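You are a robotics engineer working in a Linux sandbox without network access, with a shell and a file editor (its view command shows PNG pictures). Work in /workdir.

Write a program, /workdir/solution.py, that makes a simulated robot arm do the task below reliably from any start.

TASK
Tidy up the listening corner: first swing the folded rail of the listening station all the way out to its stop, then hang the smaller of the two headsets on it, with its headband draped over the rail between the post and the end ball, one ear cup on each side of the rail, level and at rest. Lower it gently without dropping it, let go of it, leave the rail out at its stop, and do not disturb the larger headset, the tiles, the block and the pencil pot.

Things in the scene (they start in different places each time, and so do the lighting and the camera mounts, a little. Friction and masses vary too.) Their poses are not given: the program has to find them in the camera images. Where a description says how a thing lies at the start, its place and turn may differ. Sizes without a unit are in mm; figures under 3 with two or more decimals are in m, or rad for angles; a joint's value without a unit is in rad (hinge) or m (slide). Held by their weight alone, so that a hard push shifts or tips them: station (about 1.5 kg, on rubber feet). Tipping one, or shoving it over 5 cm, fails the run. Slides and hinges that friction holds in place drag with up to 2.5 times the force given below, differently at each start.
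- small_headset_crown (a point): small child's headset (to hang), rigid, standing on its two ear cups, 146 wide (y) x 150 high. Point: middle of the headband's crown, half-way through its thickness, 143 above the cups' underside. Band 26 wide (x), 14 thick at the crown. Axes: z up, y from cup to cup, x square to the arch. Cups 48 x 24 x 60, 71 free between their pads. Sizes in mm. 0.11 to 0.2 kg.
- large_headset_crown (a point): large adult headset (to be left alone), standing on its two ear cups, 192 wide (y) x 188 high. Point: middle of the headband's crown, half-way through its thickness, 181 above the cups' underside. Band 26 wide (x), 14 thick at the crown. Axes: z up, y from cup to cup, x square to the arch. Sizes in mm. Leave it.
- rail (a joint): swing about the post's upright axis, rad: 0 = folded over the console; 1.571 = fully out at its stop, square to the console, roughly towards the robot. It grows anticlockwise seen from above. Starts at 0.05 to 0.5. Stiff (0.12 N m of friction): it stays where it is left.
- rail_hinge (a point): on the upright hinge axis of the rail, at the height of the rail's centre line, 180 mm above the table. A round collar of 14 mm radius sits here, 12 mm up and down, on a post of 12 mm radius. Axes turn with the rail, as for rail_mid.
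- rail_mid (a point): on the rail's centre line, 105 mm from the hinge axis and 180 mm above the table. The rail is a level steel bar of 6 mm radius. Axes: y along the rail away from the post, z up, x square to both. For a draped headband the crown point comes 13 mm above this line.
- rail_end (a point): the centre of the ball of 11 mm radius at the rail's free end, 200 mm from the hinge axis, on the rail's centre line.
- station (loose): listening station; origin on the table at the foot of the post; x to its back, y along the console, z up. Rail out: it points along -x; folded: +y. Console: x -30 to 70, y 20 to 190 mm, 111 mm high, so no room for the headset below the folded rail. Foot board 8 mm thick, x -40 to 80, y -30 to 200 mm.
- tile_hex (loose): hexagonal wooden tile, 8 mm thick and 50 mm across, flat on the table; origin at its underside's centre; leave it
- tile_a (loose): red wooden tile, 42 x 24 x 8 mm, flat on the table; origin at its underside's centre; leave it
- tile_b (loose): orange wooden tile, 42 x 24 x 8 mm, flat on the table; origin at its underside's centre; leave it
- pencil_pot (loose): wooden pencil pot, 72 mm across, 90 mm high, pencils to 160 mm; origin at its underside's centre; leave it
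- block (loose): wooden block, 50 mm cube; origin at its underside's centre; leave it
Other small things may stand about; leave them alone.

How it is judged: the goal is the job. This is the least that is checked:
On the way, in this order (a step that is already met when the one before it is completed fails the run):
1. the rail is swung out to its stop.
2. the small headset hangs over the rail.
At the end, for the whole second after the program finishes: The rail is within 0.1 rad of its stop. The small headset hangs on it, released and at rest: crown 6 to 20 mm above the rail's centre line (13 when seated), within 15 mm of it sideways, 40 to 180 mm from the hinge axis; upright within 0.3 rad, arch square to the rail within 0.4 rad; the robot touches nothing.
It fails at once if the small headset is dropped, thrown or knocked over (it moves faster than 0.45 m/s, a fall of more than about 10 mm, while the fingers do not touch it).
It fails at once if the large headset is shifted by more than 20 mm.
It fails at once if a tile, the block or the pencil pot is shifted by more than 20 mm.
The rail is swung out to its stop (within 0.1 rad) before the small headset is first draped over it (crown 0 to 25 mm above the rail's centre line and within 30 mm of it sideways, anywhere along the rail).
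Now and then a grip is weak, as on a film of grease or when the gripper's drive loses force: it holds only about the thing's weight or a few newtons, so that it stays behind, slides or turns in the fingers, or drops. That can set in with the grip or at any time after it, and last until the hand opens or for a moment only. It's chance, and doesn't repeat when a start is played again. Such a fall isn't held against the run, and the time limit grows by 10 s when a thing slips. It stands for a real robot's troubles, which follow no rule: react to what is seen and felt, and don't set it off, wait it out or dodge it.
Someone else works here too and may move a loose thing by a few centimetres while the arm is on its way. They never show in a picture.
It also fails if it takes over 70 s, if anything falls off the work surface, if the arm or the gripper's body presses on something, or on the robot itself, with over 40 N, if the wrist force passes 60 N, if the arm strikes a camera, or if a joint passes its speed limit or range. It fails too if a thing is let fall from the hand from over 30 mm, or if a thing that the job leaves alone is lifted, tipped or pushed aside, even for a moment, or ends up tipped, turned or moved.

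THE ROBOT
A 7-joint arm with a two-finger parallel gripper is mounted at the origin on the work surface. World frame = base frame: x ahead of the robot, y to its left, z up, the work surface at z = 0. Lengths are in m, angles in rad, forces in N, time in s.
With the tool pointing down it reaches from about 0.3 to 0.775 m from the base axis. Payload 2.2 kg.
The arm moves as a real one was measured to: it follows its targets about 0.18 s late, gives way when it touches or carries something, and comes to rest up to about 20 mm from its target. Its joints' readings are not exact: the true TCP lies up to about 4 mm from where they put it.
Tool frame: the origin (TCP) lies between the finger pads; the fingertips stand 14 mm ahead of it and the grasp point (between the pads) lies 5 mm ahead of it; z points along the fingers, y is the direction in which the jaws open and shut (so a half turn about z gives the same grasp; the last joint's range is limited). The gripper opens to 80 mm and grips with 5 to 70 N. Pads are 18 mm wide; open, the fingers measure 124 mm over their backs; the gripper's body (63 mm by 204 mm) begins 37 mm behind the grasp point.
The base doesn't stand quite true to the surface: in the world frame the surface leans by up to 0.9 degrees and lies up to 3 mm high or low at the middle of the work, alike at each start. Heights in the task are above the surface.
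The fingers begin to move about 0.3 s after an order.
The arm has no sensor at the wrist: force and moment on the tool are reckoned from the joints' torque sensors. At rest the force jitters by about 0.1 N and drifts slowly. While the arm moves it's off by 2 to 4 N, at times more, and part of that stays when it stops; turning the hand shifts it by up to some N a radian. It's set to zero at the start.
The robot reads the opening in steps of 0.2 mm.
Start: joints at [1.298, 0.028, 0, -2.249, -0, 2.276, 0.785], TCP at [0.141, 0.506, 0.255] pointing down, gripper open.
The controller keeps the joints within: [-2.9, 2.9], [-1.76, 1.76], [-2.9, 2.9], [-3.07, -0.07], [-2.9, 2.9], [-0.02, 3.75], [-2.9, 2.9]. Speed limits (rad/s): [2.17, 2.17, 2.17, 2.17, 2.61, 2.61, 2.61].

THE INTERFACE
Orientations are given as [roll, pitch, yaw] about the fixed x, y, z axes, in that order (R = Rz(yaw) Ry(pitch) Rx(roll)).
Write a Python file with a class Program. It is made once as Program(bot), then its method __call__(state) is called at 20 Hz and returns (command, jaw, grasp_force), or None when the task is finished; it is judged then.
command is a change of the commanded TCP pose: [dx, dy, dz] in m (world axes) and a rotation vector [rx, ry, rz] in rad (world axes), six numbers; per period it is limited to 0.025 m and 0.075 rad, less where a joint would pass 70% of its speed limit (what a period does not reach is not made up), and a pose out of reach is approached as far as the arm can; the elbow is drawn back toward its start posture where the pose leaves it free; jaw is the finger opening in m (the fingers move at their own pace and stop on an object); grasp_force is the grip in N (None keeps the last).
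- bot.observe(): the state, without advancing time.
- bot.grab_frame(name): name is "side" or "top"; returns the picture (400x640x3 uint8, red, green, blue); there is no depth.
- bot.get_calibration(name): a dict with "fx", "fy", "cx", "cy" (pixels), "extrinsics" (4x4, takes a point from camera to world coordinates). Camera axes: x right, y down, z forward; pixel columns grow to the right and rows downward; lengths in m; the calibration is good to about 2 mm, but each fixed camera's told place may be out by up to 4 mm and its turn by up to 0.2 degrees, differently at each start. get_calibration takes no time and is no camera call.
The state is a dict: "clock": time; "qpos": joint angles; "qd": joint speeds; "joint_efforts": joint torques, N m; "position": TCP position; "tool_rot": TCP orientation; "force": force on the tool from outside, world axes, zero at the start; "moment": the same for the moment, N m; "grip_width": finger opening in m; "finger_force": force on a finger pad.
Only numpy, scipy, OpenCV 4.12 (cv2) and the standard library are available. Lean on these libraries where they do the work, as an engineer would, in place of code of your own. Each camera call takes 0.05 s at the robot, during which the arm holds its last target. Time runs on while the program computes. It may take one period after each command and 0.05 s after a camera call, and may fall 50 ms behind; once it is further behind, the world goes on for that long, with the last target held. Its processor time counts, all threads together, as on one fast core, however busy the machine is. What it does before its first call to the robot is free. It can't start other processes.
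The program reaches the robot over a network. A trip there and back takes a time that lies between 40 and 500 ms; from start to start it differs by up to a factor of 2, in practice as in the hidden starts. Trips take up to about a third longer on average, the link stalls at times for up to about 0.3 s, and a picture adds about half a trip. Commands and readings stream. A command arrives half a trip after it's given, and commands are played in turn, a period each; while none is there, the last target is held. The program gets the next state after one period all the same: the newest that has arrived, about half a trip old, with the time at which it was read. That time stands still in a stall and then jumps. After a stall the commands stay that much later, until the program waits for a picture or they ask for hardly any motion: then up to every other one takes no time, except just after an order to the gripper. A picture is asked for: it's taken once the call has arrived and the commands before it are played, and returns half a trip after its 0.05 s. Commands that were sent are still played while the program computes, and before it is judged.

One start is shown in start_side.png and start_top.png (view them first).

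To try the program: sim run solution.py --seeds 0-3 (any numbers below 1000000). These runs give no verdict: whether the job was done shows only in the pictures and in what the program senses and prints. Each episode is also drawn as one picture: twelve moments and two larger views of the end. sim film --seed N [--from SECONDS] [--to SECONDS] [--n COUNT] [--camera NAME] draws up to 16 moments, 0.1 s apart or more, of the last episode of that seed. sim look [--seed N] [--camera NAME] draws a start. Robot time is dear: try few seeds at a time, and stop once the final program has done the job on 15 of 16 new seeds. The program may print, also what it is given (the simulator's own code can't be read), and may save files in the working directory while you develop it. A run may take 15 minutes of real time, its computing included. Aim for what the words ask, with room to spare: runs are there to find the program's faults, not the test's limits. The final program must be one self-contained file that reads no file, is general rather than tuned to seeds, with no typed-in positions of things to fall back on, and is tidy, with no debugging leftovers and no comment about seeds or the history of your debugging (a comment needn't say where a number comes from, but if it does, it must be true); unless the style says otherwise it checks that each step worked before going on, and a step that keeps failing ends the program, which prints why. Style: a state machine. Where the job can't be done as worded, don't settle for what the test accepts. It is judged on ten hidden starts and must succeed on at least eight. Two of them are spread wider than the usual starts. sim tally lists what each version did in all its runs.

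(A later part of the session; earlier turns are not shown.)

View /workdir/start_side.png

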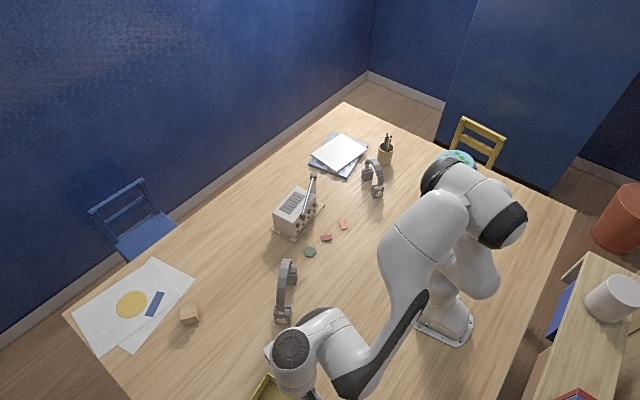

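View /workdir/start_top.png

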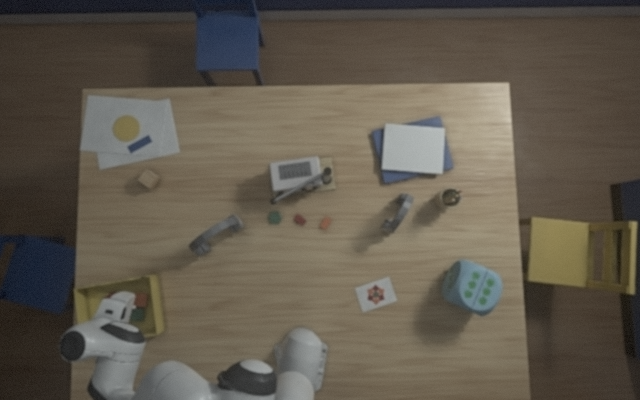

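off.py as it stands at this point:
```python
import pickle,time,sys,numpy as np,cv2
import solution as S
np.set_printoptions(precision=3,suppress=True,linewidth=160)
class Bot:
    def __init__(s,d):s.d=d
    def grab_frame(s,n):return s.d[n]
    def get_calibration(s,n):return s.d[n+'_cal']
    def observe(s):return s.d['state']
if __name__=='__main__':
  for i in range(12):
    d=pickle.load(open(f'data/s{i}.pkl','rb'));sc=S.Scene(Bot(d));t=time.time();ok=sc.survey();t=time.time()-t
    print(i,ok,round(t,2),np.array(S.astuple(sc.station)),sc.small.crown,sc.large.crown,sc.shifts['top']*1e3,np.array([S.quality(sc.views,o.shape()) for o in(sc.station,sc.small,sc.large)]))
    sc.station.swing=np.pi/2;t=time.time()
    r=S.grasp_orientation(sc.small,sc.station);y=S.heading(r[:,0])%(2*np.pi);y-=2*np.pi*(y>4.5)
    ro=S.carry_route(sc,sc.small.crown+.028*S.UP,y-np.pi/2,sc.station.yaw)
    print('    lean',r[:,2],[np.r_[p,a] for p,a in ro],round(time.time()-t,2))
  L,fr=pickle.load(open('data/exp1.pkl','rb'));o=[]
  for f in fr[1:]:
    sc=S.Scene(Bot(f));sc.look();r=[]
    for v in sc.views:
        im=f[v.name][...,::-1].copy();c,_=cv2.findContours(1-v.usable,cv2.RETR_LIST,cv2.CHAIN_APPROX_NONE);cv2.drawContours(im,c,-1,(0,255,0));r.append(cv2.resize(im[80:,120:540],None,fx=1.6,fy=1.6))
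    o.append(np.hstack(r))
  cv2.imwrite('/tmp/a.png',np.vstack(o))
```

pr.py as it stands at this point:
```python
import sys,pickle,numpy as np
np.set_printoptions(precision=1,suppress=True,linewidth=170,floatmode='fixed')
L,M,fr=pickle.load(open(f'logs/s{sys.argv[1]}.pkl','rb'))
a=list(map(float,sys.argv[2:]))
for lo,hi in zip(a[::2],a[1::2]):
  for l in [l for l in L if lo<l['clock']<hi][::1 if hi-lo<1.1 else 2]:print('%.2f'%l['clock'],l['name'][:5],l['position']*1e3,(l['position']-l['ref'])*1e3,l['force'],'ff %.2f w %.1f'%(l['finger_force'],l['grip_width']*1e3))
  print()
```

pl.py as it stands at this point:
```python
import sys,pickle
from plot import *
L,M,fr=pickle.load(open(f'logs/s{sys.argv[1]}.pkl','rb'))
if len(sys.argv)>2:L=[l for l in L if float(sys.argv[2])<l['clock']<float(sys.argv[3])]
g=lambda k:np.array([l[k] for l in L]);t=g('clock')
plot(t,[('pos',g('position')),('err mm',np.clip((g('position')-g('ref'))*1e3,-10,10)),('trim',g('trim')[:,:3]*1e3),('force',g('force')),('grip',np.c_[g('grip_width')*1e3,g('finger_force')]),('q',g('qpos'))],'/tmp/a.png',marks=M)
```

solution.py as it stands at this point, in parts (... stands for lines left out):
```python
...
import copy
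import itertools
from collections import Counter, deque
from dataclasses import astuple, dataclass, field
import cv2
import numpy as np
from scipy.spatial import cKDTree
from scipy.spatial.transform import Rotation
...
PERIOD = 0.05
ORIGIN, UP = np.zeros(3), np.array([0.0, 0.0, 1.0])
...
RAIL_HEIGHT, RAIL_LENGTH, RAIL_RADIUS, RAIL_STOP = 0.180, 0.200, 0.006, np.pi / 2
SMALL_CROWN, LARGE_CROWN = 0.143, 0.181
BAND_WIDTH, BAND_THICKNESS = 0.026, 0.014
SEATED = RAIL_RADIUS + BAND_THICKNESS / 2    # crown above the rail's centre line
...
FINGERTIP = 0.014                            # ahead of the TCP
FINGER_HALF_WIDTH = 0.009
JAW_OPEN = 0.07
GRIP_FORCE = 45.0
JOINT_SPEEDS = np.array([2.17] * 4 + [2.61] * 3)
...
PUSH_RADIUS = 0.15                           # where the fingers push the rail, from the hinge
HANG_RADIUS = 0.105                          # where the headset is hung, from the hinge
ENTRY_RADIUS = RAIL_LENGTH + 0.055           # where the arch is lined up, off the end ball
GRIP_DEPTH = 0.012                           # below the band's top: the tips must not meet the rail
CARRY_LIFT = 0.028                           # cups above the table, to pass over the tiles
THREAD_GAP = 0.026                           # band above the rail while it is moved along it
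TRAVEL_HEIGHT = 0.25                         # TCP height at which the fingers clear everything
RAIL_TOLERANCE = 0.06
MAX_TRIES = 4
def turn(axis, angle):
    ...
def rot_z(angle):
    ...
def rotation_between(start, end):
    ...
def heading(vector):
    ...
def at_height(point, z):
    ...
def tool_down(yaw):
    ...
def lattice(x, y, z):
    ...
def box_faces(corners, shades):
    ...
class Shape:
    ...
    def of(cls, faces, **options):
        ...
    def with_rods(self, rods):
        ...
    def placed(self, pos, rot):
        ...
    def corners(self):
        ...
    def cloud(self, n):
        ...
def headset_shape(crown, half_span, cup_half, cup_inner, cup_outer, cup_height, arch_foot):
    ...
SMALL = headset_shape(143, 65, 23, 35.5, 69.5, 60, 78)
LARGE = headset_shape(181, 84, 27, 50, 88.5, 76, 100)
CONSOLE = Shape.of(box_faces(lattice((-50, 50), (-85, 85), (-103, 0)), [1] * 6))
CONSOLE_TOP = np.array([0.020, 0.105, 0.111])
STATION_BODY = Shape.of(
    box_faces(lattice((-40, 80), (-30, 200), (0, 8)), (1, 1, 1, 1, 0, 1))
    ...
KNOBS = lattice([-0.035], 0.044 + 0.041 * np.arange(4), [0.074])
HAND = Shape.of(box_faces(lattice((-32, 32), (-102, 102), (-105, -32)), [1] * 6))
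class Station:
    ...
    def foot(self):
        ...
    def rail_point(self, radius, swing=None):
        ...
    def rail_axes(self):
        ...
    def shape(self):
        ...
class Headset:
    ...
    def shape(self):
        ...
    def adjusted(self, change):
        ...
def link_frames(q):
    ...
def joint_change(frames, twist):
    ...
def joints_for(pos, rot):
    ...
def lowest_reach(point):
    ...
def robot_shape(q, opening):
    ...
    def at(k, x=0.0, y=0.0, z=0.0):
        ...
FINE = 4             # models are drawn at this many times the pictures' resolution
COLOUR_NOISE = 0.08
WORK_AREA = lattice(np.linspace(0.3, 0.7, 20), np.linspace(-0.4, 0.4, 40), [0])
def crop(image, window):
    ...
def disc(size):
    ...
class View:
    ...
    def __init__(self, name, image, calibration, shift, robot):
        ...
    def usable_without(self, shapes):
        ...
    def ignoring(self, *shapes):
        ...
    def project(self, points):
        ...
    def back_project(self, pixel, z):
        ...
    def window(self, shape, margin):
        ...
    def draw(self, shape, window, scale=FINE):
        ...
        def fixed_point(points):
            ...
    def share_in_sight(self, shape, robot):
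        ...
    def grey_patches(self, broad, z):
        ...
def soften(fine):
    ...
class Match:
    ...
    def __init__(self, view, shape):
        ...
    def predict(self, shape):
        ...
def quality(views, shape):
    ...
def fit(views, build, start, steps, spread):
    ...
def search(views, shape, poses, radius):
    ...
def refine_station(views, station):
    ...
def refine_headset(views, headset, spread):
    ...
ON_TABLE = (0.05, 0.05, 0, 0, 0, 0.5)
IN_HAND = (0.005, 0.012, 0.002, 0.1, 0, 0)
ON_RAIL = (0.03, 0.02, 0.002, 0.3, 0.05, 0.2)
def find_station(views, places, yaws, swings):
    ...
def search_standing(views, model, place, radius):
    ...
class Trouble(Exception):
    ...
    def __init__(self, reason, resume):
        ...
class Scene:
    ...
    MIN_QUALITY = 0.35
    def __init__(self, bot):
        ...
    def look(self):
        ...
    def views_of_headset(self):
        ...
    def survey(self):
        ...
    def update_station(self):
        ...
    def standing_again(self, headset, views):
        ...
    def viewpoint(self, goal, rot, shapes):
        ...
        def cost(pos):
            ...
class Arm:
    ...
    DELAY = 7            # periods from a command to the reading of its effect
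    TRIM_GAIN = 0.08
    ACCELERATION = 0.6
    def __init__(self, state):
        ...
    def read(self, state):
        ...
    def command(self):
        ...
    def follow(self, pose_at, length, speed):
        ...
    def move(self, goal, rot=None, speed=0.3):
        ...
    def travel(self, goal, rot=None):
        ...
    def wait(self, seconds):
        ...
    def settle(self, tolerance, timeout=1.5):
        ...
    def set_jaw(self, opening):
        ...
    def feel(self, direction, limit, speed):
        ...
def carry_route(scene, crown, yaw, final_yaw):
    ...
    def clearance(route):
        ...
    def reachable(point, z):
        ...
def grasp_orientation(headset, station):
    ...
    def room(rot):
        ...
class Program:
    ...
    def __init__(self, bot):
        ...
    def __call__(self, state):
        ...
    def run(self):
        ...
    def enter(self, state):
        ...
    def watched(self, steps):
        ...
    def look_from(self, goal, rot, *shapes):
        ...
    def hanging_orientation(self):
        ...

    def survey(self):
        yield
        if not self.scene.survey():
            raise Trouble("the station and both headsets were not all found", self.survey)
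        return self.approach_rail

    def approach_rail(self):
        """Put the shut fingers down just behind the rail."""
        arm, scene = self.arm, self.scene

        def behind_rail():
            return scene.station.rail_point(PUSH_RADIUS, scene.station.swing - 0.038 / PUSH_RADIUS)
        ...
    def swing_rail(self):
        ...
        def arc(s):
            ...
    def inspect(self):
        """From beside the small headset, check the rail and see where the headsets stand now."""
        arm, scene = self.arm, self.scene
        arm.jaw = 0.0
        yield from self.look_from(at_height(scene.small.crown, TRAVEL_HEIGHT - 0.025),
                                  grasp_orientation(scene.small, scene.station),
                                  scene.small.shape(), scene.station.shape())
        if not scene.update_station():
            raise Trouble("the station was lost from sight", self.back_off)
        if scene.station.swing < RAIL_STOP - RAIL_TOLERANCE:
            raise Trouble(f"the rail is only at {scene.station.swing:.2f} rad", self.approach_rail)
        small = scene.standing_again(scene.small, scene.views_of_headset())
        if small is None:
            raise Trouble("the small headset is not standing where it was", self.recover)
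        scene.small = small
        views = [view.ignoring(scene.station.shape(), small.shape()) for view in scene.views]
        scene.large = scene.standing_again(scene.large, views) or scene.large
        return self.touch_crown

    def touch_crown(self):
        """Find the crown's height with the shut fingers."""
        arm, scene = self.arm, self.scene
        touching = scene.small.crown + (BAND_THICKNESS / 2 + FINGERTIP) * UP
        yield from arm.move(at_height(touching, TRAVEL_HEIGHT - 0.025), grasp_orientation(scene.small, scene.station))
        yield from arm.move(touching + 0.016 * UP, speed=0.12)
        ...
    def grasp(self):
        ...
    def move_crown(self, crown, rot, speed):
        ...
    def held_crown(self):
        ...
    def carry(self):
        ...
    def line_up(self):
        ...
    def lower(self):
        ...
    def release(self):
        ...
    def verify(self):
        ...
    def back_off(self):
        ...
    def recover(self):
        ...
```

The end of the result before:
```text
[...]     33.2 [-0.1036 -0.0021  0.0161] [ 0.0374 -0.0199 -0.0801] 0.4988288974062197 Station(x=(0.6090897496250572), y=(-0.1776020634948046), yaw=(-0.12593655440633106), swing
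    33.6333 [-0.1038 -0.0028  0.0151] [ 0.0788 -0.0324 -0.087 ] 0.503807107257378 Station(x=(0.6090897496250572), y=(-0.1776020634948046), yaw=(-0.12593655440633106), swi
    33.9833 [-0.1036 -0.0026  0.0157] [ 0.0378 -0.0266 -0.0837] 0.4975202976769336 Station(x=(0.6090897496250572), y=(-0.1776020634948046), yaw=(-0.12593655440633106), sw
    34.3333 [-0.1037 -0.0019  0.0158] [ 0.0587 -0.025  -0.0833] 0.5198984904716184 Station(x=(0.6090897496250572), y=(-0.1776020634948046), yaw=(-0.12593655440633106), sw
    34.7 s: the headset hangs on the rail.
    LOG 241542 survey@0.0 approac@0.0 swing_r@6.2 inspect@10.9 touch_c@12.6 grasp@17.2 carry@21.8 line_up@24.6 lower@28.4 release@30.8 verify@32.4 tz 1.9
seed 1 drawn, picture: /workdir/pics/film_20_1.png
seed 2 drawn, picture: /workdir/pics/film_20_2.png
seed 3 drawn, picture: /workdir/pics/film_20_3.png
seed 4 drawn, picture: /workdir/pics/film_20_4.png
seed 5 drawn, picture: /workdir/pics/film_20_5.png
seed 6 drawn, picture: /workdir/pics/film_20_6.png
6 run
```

```bash
cd /workdir; cat > ov.py <<'E'
import sys,pickle,numpy as np,cv2,solution as S
from off import Bot
from scipy.spatial.transform import Rotation as Ro
def tile(f,cam,held):
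    sc=S.Scene(Bot(f));r=f['res'];sc.shifts=r['shifts'];sc.look();v=sc.views[cam]
    st=S.Station(*r['station']);h=S.Headset(S.SMALL,*r['small'])
    if r['grip'] is not None:
        R=Ro.from_euler('xyz',f['state']['tool_rot']).as_matrix();h=S.Headset(S.SMALL,f['state']['position']+R@r['grip']-r['tz']*S.UP,R@S.tool_down(np.pi/2))
    c=v.project(st.rail_point(.08,.5)-.06*S.UP if f['name']=='approach_rail' else h.crown-.05*S.UP).astype(int);w=np.r_[c-40,c+40]
    im=cv2.resize(S.crop(f[v.name],w),None,fx=4,fy=4,interpolation=cv2.INTER_CUBIC)[...,::-1].astype(float);im=np.clip(im*130/im.mean(),0,255).astype(np.uint8)
    for sh,col in((st.shape(),(0,255,255)),(h.shape(),(0,255,0))):
        l=v.draw(sh,w)>0;e=(l!=np.roll(l,1,0))|(l!=np.roll(l,1,1));im[e]=im[e]*.3+np.array(col)*.7
    return cv2.putText(im,'%s %.1f'%(f['name'],f['state']['clock']),(3,14),0,.5,(0,0,255),2)
rows=[]
for s in sys.argv[2:]:
    L,M,fr=pickle.load(open(f'logs/s{s}.pkl','rb'));fr=[f for f in fr if 'res' in f]
    if sys.argv[1]=='all':
        o=[tile(f,c,0) for f in fr[1:] if f['name'] not in('approach_rail','verify') or f is fr[-1] for c in(0,1)];o+=[o[0]*0]*(-len(o)%6);rows+=[np.hstack(o[i:i+6]) for i in range(0,len(o),6)]
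    else:
        last=lambda n:([f for f in fr if f['name']==n] or fr)[-1]
        rows.append(np.hstack([tile(last(n),c,0) for n,c in(('approach_rail',1),('inspect',1),('touch_crown',1),('line_up',1),('verify',0),('verify',1))]))
cv2.imwrite('/tmp/a.png',np.vstack(rows))
E
python3 ov.py last 1 2 3 4 5 6; python3 pr.py 2 14.2 15.4;  python3 pr.py 3 1.8 2.2; python3 pr.py 6 30.2 32.8; python3 pr.py 4 9.6 11.3 32.6 34.8
```

View /tmp/a.png

```text
14.36 touch [ 515.0 -244.4  228.3] [-1.3  6.0  3.3] [-1.0 -2.1 -0.9] ff 0.00 w 0.5
14.46 touch [ 515.1 -244.3  228.3] [-1.3  6.1  7.8] [-1.0 -2.0 -0.9] ff 0.00 w 0.5
14.56 touch [ 515.1 -244.2  228.3] [-1.2  6.2 18.3] [-1.0 -2.0 -0.8] ff 0.00 w 0.5
14.66 touch [ 515.2 -244.0  227.8] [-1.1  6.4 29.8] [-0.5 -1.7 -0.2] ff 0.00 w 0.5
14.75 touch [ 514.8 -244.2  225.4] [-1.6  6.2 39.4] [ 0.0 -1.6 -0.1] ff 0.00 w 0.5
14.85 touch [ 513.3 -244.7  219.0] [-3.1  5.7 39.0] [-0.8 -1.7  0.5] ff 0.00 w 0.5
14.96 touch [ 512.7 -246.0  208.1] [-3.6  4.4 28.1] [-0.6 -1.3  0.9] ff 0.00 w 0.5
15.06 touch [ 513.1 -247.2  195.9] [-3.2  3.2 15.9] [-1.6  0.0  0.9] ff 0.00 w 0.5
15.16 touch [ 513.2 -248.1  185.5] [-3.1  2.3  5.5] [-3.0 -0.5  0.2] ff 0.00 w 0.5
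15.24 touch [ 513.6 -248.8  181.0] [-2.7  1.6  1.0] [-2.4 -1.0  0.6] ff 0.00 w 0.5
15.36 touch [ 514.8 -249.7  180.4] [-1.5  0.7  0.4] [-2.4 -0.4  0.3] ff 0.00 w 0.5

1.84 appro [259.3 422.8 242.3] [-75.7  71.6  -2.1] [-0.5 -1.5 -2.3] ff 0.00 w 13.6
1.90 appro [273.2 411.0 242.3] [-73.5  69.2  -1.7] [-0.9 -0.5 -2.9] ff 0.00 w 7.7
1.94 appro [282.9 402.8 242.1] [-75.6  70.3  -1.4] [-1.0 -1.0 -2.3] ff 0.00 w 3.6
2.00 appro [296.2 391.3 241.9] [-73.9  68.1  -1.2] [-0.2 -1.4 -2.5] ff 0.00 w 1.1
2.05 appro [307.6 381.6 241.6] [-74.4  67.8  -1.0] [-0.8 -1.2 -3.9] ff 0.00 w 0.5
2.10 appro [318.9 372.0 241.3] [-74.8  67.5  -0.9] [-1.2 -0.4 -4.2] ff 0.00 w 0.5
2.16 appro [331.8 360.6 241.1] [-73.5  65.4  -0.5] [-1.4 -1.3 -2.3] ff 0.00 w 0.5

30.22 lower [ 499.5 -169.8  205.8] [-0.2  1.3  5.8] [-2.2 -0.3  0.9] ff 44.45 w 25.9
30.31 lower [ 499.8 -170.1  204.9] [0.1 1.0 5.9] [-2.4 -0.9  0.4] ff 44.45 w 25.9
30.41 lower [ 500.2 -170.4  204.0] [0.4 0.8 6.1] [-2.8 -0.6  2.3] ff 44.47 w 25.9
30.52 lower [ 500.5 -170.5  204.1] [0.8 0.6 7.1] [-2.8 -0.3  2.0] ff 44.46 w 25.9
30.59 lower [ 500.8 -170.6  204.1] [1.0 0.5 8.1] [-3.1 -0.1  2.1] ff 44.46 w 25.9
30.72 lower [ 501.1 -170.8  203.9] [1.4 0.4 9.0] [-3.2  0.0  2.7] ff 44.47 w 25.9
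30.82 relea [ 501.4 -170.9  203.9] [ 1.7  0.3 -0.0] [-3.2  0.1  3.2] ff 44.47 w 25.9
30.84 relea [ 501.5 -170.9  203.9] [ 1.7  0.3 -0.1] [-3.2  0.3  3.3] ff 44.47 w 25.9
31.01 relea [ 501.8 -171.0  203.8] [ 2.1  0.2 -0.1] [-3.7  0.6  3.7] ff 44.47 w 25.9
31.11 relea [ 502.3 -171.2  204.2] [ 2.5 -0.0  0.3] [-3.3  0.5  1.6] ff 44.46 w 25.9
31.22 relea [ 502.3 -171.3  204.3] [ 2.6 -0.1  0.4] [-3.3  0.4  1.2] ff 44.47 w 25.9
31.31 relea [ 502.3 -171.3  204.3] [ 2.6 -0.1  0.4] [-3.3  0.4  1.3] ff 44.47 w 25.9
31.41 relea [ 502.3 -171.3  204.3] [ 2.6 -0.1  0.4] [-3.3  0.4  1.3] ff 44.47 w 25.9
31.51 relea [ 502.4 -171.4  204.4] [ 2.6 -0.2  0.5] [-3.5 -0.1  1.6] ff 0.02 w 28.6
31.61 relea [ 502.6 -171.9  204.8] [ 2.9 -0.7  0.9] [-3.6 -0.1  1.3] ff 0.00 w 37.5
31.71 relea [ 502.8 -172.2  205.0] [ 3.1 -1.0  1.1] [-3.6 -0.0  0.9] ff 0.00 w 47.4
31.81 relea [ 502.8 -172.3  205.1] [ 3.1 -1.1 -0.3] [-3.7  0.0  0.7] ff 0.00 w 54.7
31.91 relea [ 502.8 -172.3  205.1] [ 3.1 -1.1 -7.8] [-3.8  0.1  0.7] ff 0.00 w 55.8
32.01 relea [ 502.9 -172.3  205.1] [  3.1  -1.1 -17.8] [-3.7  0.1  0.7] ff 0.00 w 56.1
32.12 relea [ 503.5 -172.5  205.8] [  3.8  -1.4 -27.1] [-4.5  0.1  0.8] ff 0.00 w 56.1
32.21 relea [ 505.3 -173.2  208.4] [  5.6  -2.0 -34.5] [-4.1 -0.4 -0.1] ff 0.00 w 56.1
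32.32 relea [ 506.8 -173.7  215.5] [  7.1  -2.5 -36.7] [-3.7 -0.7 -0.4] ff 0.00 w 56.1
32.42 verif [ 507.2 -173.7  225.2] [  7.4  -2.6 -30.2] [-2.4  0.2  0.2] ff 0.00 w 56.1
32.51 verif [ 506.8 -173.6  235.5] [  7.1  -2.4 -27.4] [-2.4  1.0  0.5] ff 0.00 w 56.1
32.61 verif [ 505.9 -173.2  246.0] [  6.1  -2.1 -29.6] [-2.9  0.7  0.6] ff 0.00 w 56.1
32.71 verif [ 504.4 -172.7  253.3] [  4.7  -1.6 -30.4] [-2.5  0.1  0.3] ff 0.00 w 56.1

9.62 swing [500.4  -2.1 184.5] [ 3.8 16.4  0.5] [2.7 1.4 1.8] ff 0.41 w 0.5
9.72 swing [499.8  -3.8 184.4] [ 3.6 16.5  0.4] [2.9 1.7 1.1] ff 0.40 w 0.5
9.82 swing [499.2  -5.5 184.2] [ 3.5 16.5  0.2] [3.5 1.4 1.2] ff 0.41 w 0.5
9.93 swing [498.6  -7.2 184.0] [ 3.4 16.5  0.0] [3.0 2.1 1.4] ff 0.41 w 0.5
10.03 swing [498.1  -9.1 183.8] [ 3.4 16.4 -0.2] [2.7 2.1 1.0] ff 0.41 w 0.5
10.12 swing [497.6 -10.7 183.6] [ 3.4 16.5 -0.4] [2.4 2.1 0.9] ff 0.41 w 0.5
10.22 swing [497.2 -12.4 183.5] [ 3.4 16.5 -0.5] [2.4 2.8 1.0] ff 0.41 w 0.5
10.32 swing [496.8 -14.0 183.4] [ 3.5 16.6 -0.6] [1.8 2.5 1.2] ff 0.41 w 0.5
10.42 swing [496.3 -15.8 183.3] [ 3.6 16.6 -0.7] [1.2 2.3 1.3] ff 0.41 w 0.5
10.52 swing [495.9 -17.6 183.2] [ 3.6 16.6 -0.8] [1.0 2.6 1.8] ff 0.41 w 0.5
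10.62 swing [495.5 -19.6 183.1] [ 3.8 16.3 -0.9] [1.0 2.9 1.2] ff 0.41 w 0.5
10.73 swing [495.1 -21.5 183.0] [ 3.8 16.1 -1.0] [0.9 4.0 1.0] ff 1.14 w 0.5
10.83 swing [495.0 -21.5 183.1] [ 4.2 17.8 -0.9] [1.0 4.0 0.6] ff 0.94 w 0.5
10.92 swing [495.0 -21.8 183.1] [-2.0 -4.2 -0.9] [1.2 5.8 0.4] ff 1.81 w 0.5
11.03 swing [494.9 -21.8 183.1] [ -4.2 -12.0  -0.9] [1.6 5.9 0.4] ff 1.82 w 0.5
11.13 inspe [495.1 -19.8 183.2] [ -4.6 -12.4  -2.3] [0.4 0.5 0.6] ff 0.00 w 0.5
11.22 inspe [495.6 -14.1 183.3] [-4.1 -6.7 -9.7] [ 0.4 -0.1  1.4] ff 0.00 w 0.5

32.64 lower [536.0 -54.3 207.3] [ 1.6 -0.1  6.4] [-0.6  1.7 -3.0] ff 44.74 w 25.4
32.73 lower [536.3 -54.4 206.6] [ 2.0 -0.2  6.6] [-0.4  1.5 -2.6] ff 44.73 w 25.4
32.83 lower [536.7 -54.4 205.7] [ 2.4 -0.2  6.7] [-0.8  1.6 -2.5] ff 44.73 w 25.4
32.93 lower [537.1 -54.5 204.8] [ 2.7 -0.2  6.8] [-1.0  1.2 -2.3] ff 44.73 w 25.4
33.04 lower [537.4 -54.5 203.8] [ 3.0 -0.3  6.9] [-0.7  1.1 -2.4] ff 44.74 w 25.4
33.14 lower [537.5 -54.5 203.4] [ 3.1 -0.3  7.5] [-1.3  1.2 -0.3] ff 44.73 w 25.4
33.23 relea [537.7 -54.5 203.4] [ 3.3 -0.3 -0.0] [-1.8  1.2 -0.1] ff 44.73 w 25.4
33.34 relea [537.8 -54.6 203.2] [ 3.4 -0.3 -0.2] [-2.1  1.4  1.4] ff 44.73 w 25.4
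33.43 relea [537.9 -54.6 203.2] [ 3.6 -0.4 -0.3] [-2.4  1.5  1.9] ff 44.73 w 25.4
33.54 relea [538.0 -54.6 203.4] [ 3.6 -0.4 -0.1] [-1.4  1.4 -0.2] ff 44.73 w 25.4
33.63 relea [538.0 -54.6 203.4] [ 3.6 -0.4 -0.1] [-1.4  1.2 -0.3] ff 44.73 w 25.4
33.73 relea [538.0 -54.6 203.4] [ 3.6 -0.4 -0.1] [-1.4  1.1 -0.3] ff 44.73 w 25.4
33.84 relea [538.0 -54.6 203.4] [ 3.6 -0.4 -0.1] [-1.4  1.2 -0.2] ff 44.73 w 25.4
33.84 relea [538.0 -54.6 203.4] [ 3.6 -0.4 -0.1] [-1.4  1.2 -0.2] ff 44.73 w 25.4
33.84 relea [538.0 -54.6 203.4] [ 3.6 -0.4 -0.1] [-1.4  1.2 -0.2] ff 44.73 w 25.4
34.12 relea [538.0 -54.5 203.4] [ 3.6 -0.3 -0.1] [-0.6  1.2 -1.1] ff 0.00 w 38.6
34.24 relea [538.0 -54.5 203.3] [ 3.6 -0.2 -0.1] [-0.7  1.1 -1.4] ff 0.00 w 50.2
34.33 relea [538.0 -54.4 203.3] [ 3.6 -0.2 -4.6] [-0.6  1.1 -1.2] ff 0.00 w 55.2
34.44 relea [538.0 -54.4 203.3] [  3.6  -0.2 -14.1] [-0.7  1.2 -1.3] ff 0.00 w 55.8
34.54 relea [538.0 -54.4 203.3] [  3.6  -0.2 -24.1] [-0.7  1.2 -1.4] ff 0.00 w 56.1
34.63 relea [538.0 -54.4 203.3] [  3.6  -0.2 -34.1] [-0.7  1.2 -1.2] ff 0.00 w 56.1
34.73 relea [538.0 -54.4 203.4] [  3.7  -0.2 -44.0] [-0.7  1.2 -1.6] ff 0.00 w 56.1
```

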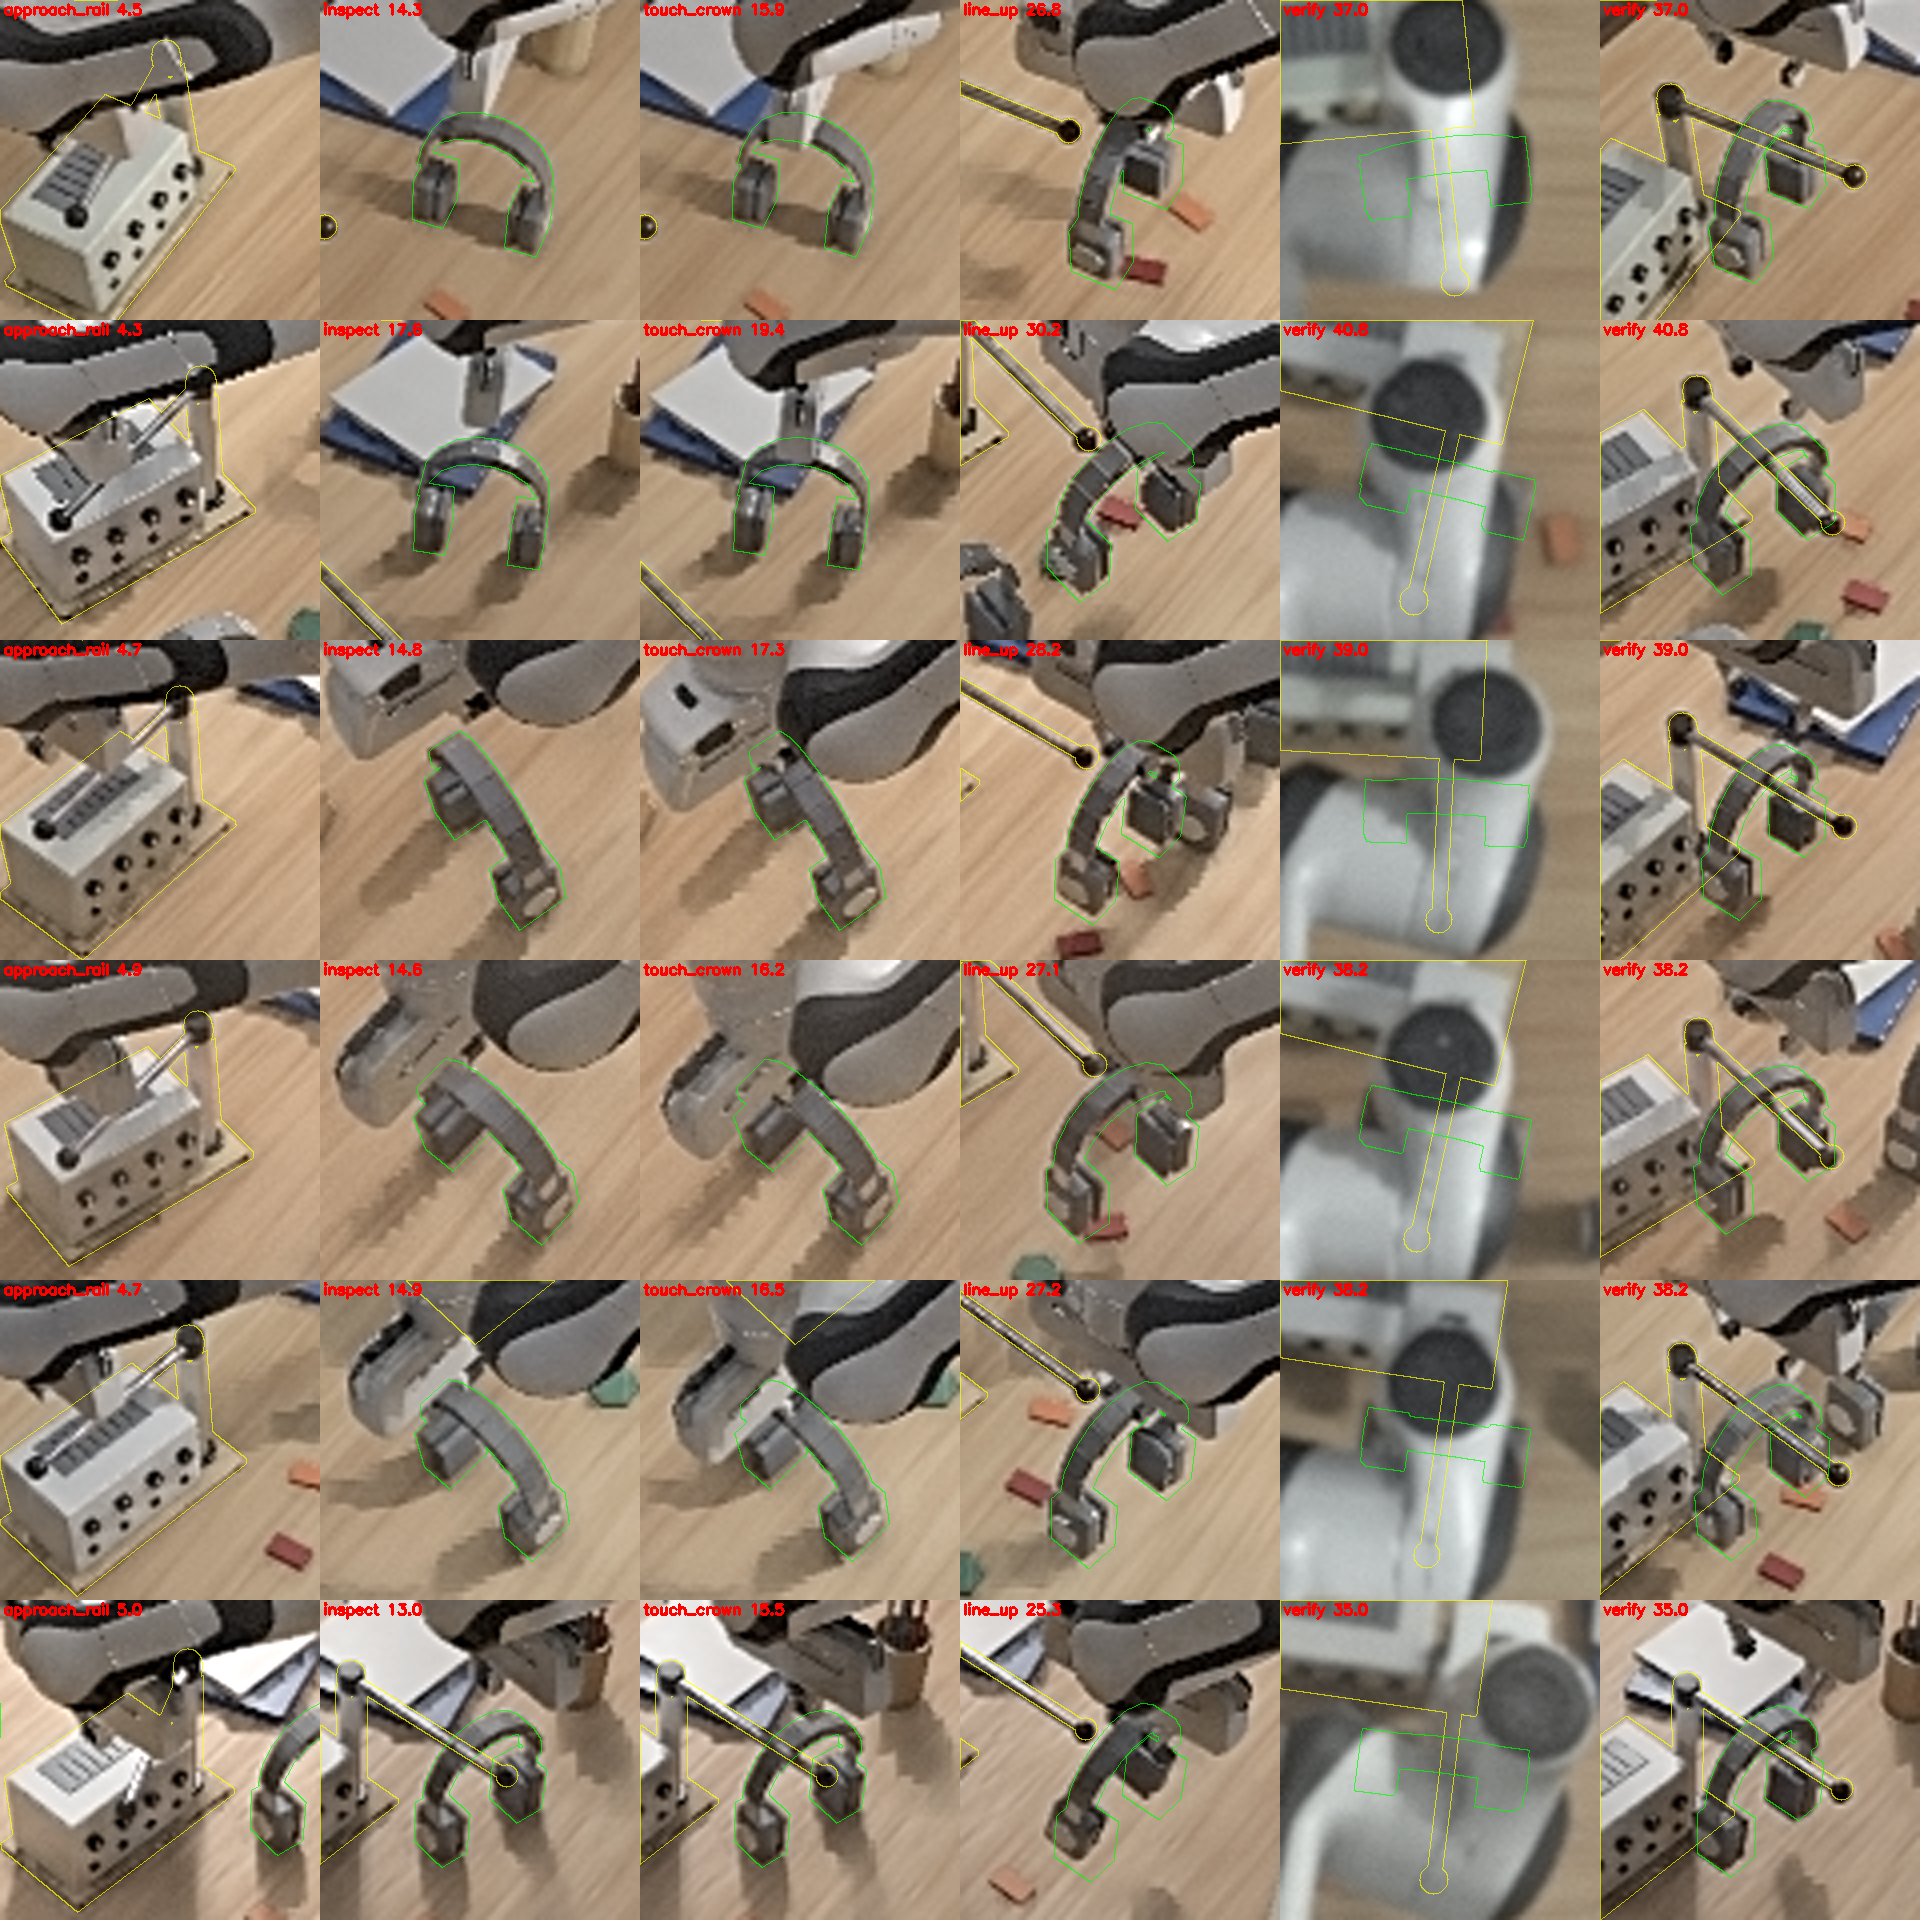

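```bash
cd /workdir; python3 pl.py 6 12 36; sim film --seed 6 --from 21 --to 26 --n 6 --camera side; python3 - <<'E'
import pickle,numpy as np,solution as S
from off import Bot
from scipy.spatial.transform import Rotation as Ro
for s in range(7):
  L,M,fr=pickle.load(open(f'logs/s{s}.pkl','rb'))
  f=[f for f in fr if f['name']=='line_up'][-1];r=f['res'];sc=S.Scene(Bot(f));sc.shifts=r['shifts'];sc.look();sc.station=S.Station(*r['station']);sc.large=S.Headset(S.LARGE,*r['large'])
  R=Ro.from_euler('xyz',f['state']['tool_rot']).as_matrix();h=S.Headset(S.SMALL,f['state']['position']+R@r['grip']-r['tz']*S.UP,R@S.tool_down(np.pi/2))
  v=sc.views_of_headset()
  for sp in (S.IN_HAND,(0.005, 0.012, 0.002, 0.1, .1, .1)):
    g=S.refine_headset(v,h,sp);print(s,r['grip']*1e3,(g.crown-h.crown)@h.rot*1e3,S.rotation_between(h.rot,g.rot),round(S.quality(v,g.shape()),2),[round(float(S.Match(x,g.shape()).seen),2) for x in v])
  print('    ',[round(f['res']['station'][3],3) for f in fr if 'res' in f],[round(f['res']['station'][2],3) for f in fr if 'res' in f])
E
```

View /tmp/a.png

```text
picture: /workdir/pics/part_0_6.png
0 [  8.767 -10.304   9.633] [4.04  0.313 0.191] [-0.021  0.007  0.   ] 0.51 [0.0, 0.71]
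0 [  8.767 -10.304   9.633] [4.214 0.571 0.034] [-0.025  0.004  0.013] 0.51 [0.01, 0.71]
     [np.float64(0.423), np.float64(0.433), np.float64(1.577), np.float64(1.577), np.float64(1.583), np.float64(1.594), np.float64(1.594), np.float64(1.594), np.float64(1.594), np.float64(1.594)] [np.float64(-0.305), np.float64(-0.296), np.float64(-0.292), np.float64(-0.292), np.float64(-0.293), np.float64(-0.297), np.float64(-0.297), np.float64(-0.297), np.float64(-0.297), np.float64(-0.297)]
1 [ 9.596 -3.367  8.897] [ 1.472  7.761 -0.69 ] [-0.078 -0.01   0.001] 0.51 [0.01, 0.84]
1 [ 9.596 -3.367  8.897] [-0.647  7.709 -0.803] [-0.085 -0.064  0.001] 0.55 [0.01, 0.84]
     [np.float64(0.203), np.float64(0.201), np.float64(1.583), np.float64(1.583), np.float64(1.584), np.float64(1.587), np.float64(1.587), np.float64(1.587), np.float64(1.587), np.float64(1.587)] [np.float64(0.116), np.float64(0.115), np.float64(0.123), np.float64(0.123), np.float64(0.121), np.float64(0.111), np.float64(0.111), np.float64(0.111), np.float64(0.111), np.float64(0.111)]
2 [ 5.571  1.326 10.017] [ 1.691 -1.343 -1.249] [-0.041  0.01   0.   ] 0.56 [0.21, 0.61]
2 [ 5.571  1.326 10.017] [ 0.617 -1.214 -1.173] [-0.05  -0.012 -0.007] 0.56 [0.21, 0.6]
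     [np.float64(0.323), np.float64(0.323), np.float64(1.58), np.float64(1.58), np.float64(1.59), np.float64(1.59), np.float64(1.592), np.float64(1.593), np.float64(1.593), np.float64(1.593), np.float64(1.593), np.float64(1.593)] [np.float64(-0.271), np.float64(-0.27), np.float64(-0.241), np.float64(-0.241), np.float64(-0.245), np.float64(-0.245), np.float64(-0.243), np.float64(-0.243), np.float64(-0.243), np.float64(-0.243), np.float64(-0.243), np.float64(-0.243)]
3 [4.655 0.022 8.786] [-0.114 -0.571 -0.025] [-0.05   0.002 -0.   ] 0.55 [0.01, 0.7]
3 [4.655 0.022 8.786] [-0.222 -0.513 -0.182] [-0.05   0.011 -0.014] 0.54 [0.01, 0.7]
     [np.float64(0.092), np.float64(0.094), np.float64(1.59), np.float64(1.59), np.float64(1.592), np.float64(1.578), np.float64(1.578), np.float64(1.578), np.float64(1.578), np.float64(1.578)] [np.float64(-0.055), np.float64(-0.054), np.float64(-0.042), np.float64(-0.042), np.float64(-0.041), np.float64(-0.04), np.float64(-0.04), np.float64(-0.04), np.float64(-0.04), np.float64(-0.04)]
4 [ 5.701 -4.159  9.6  ] [3.588 0.966 0.078] [-0.008  0.002  0.   ] 0.49 [0.04, 0.72]
4 [ 5.701 -4.159  9.6  ] [3.517 0.486 0.2  ] [-0.007 -0.017  0.014] 0.49 [0.04, 0.72]
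     [np.float64(0.321), np.float64(0.333), np.float64(1.584), np.float64(1.584), np.float64(1.592), np.float64(1.599), np.float64(1.599), np.float64(1.599), np.float64(1.599), np.float64(1.599)] [np.float64(-0.271), np.float64(-0.273), np.float64(-0.266), np.float64(-0.266), np.float64(-0.266), np.float64(-0.269), np.float64(-0.269), np.float64(-0.269), np.float64(-0.269), np.float64(-0.269)]
5 [ 4.555 -4.615  9.268] [4.702 0.302 0.552] [-0.015  0.003  0.   ] 0.54 [0.02, 0.74]
5 [ 4.555 -4.615  9.268] [ 4.3   -0.524  0.137] [-0.014 -0.004 -0.019] 0.54 [0.02, 0.73]
     [np.float64(0.063), np.float64(0.067), np.float64(1.592), np.float64(1.592), np.float64(1.591), np.float64(1.577), np.float64(1.577), np.float64(1.577), np.float64(1.577), np.float64(1.577)] [np.float64(-0.177), np.float64(-0.172), np.float64(-0.165), np.float64(-0.165), np.float64(-0.163), np.float64(-0.154), np.float64(-0.154), np.float64(-0.154), np.float64(-0.154), np.float64(-0.154)]
6 [5.695 4.15  7.33 ] [ 2.195  5.286 -0.36 ] [-0.085  0.01   0.001] 0.49 [0.08, 0.8]
6 [5.695 4.15  7.33 ] [-4.103  2.514 -0.326] [-0.101 -0.143 -0.016] 0.59 [0.09, 0.8]
     [np.float64(0.499), np.float64(0.505), np.float64(1.597), np.float64(1.597), np.float64(1.586), np.float64(1.584), np.float64(1.584), np.float64(1.584), np.float64(1.584), np.float64(1.584)] [np.float64(-0.134), np.float64(-0.142), np.float64(-0.13), np.float64(-0.13), np.float64(-0.128), np.float64(-0.126), np.float64(-0.126), np.float64(-0.126), np.float64(-0.126), np.float64(-0.126)]
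```

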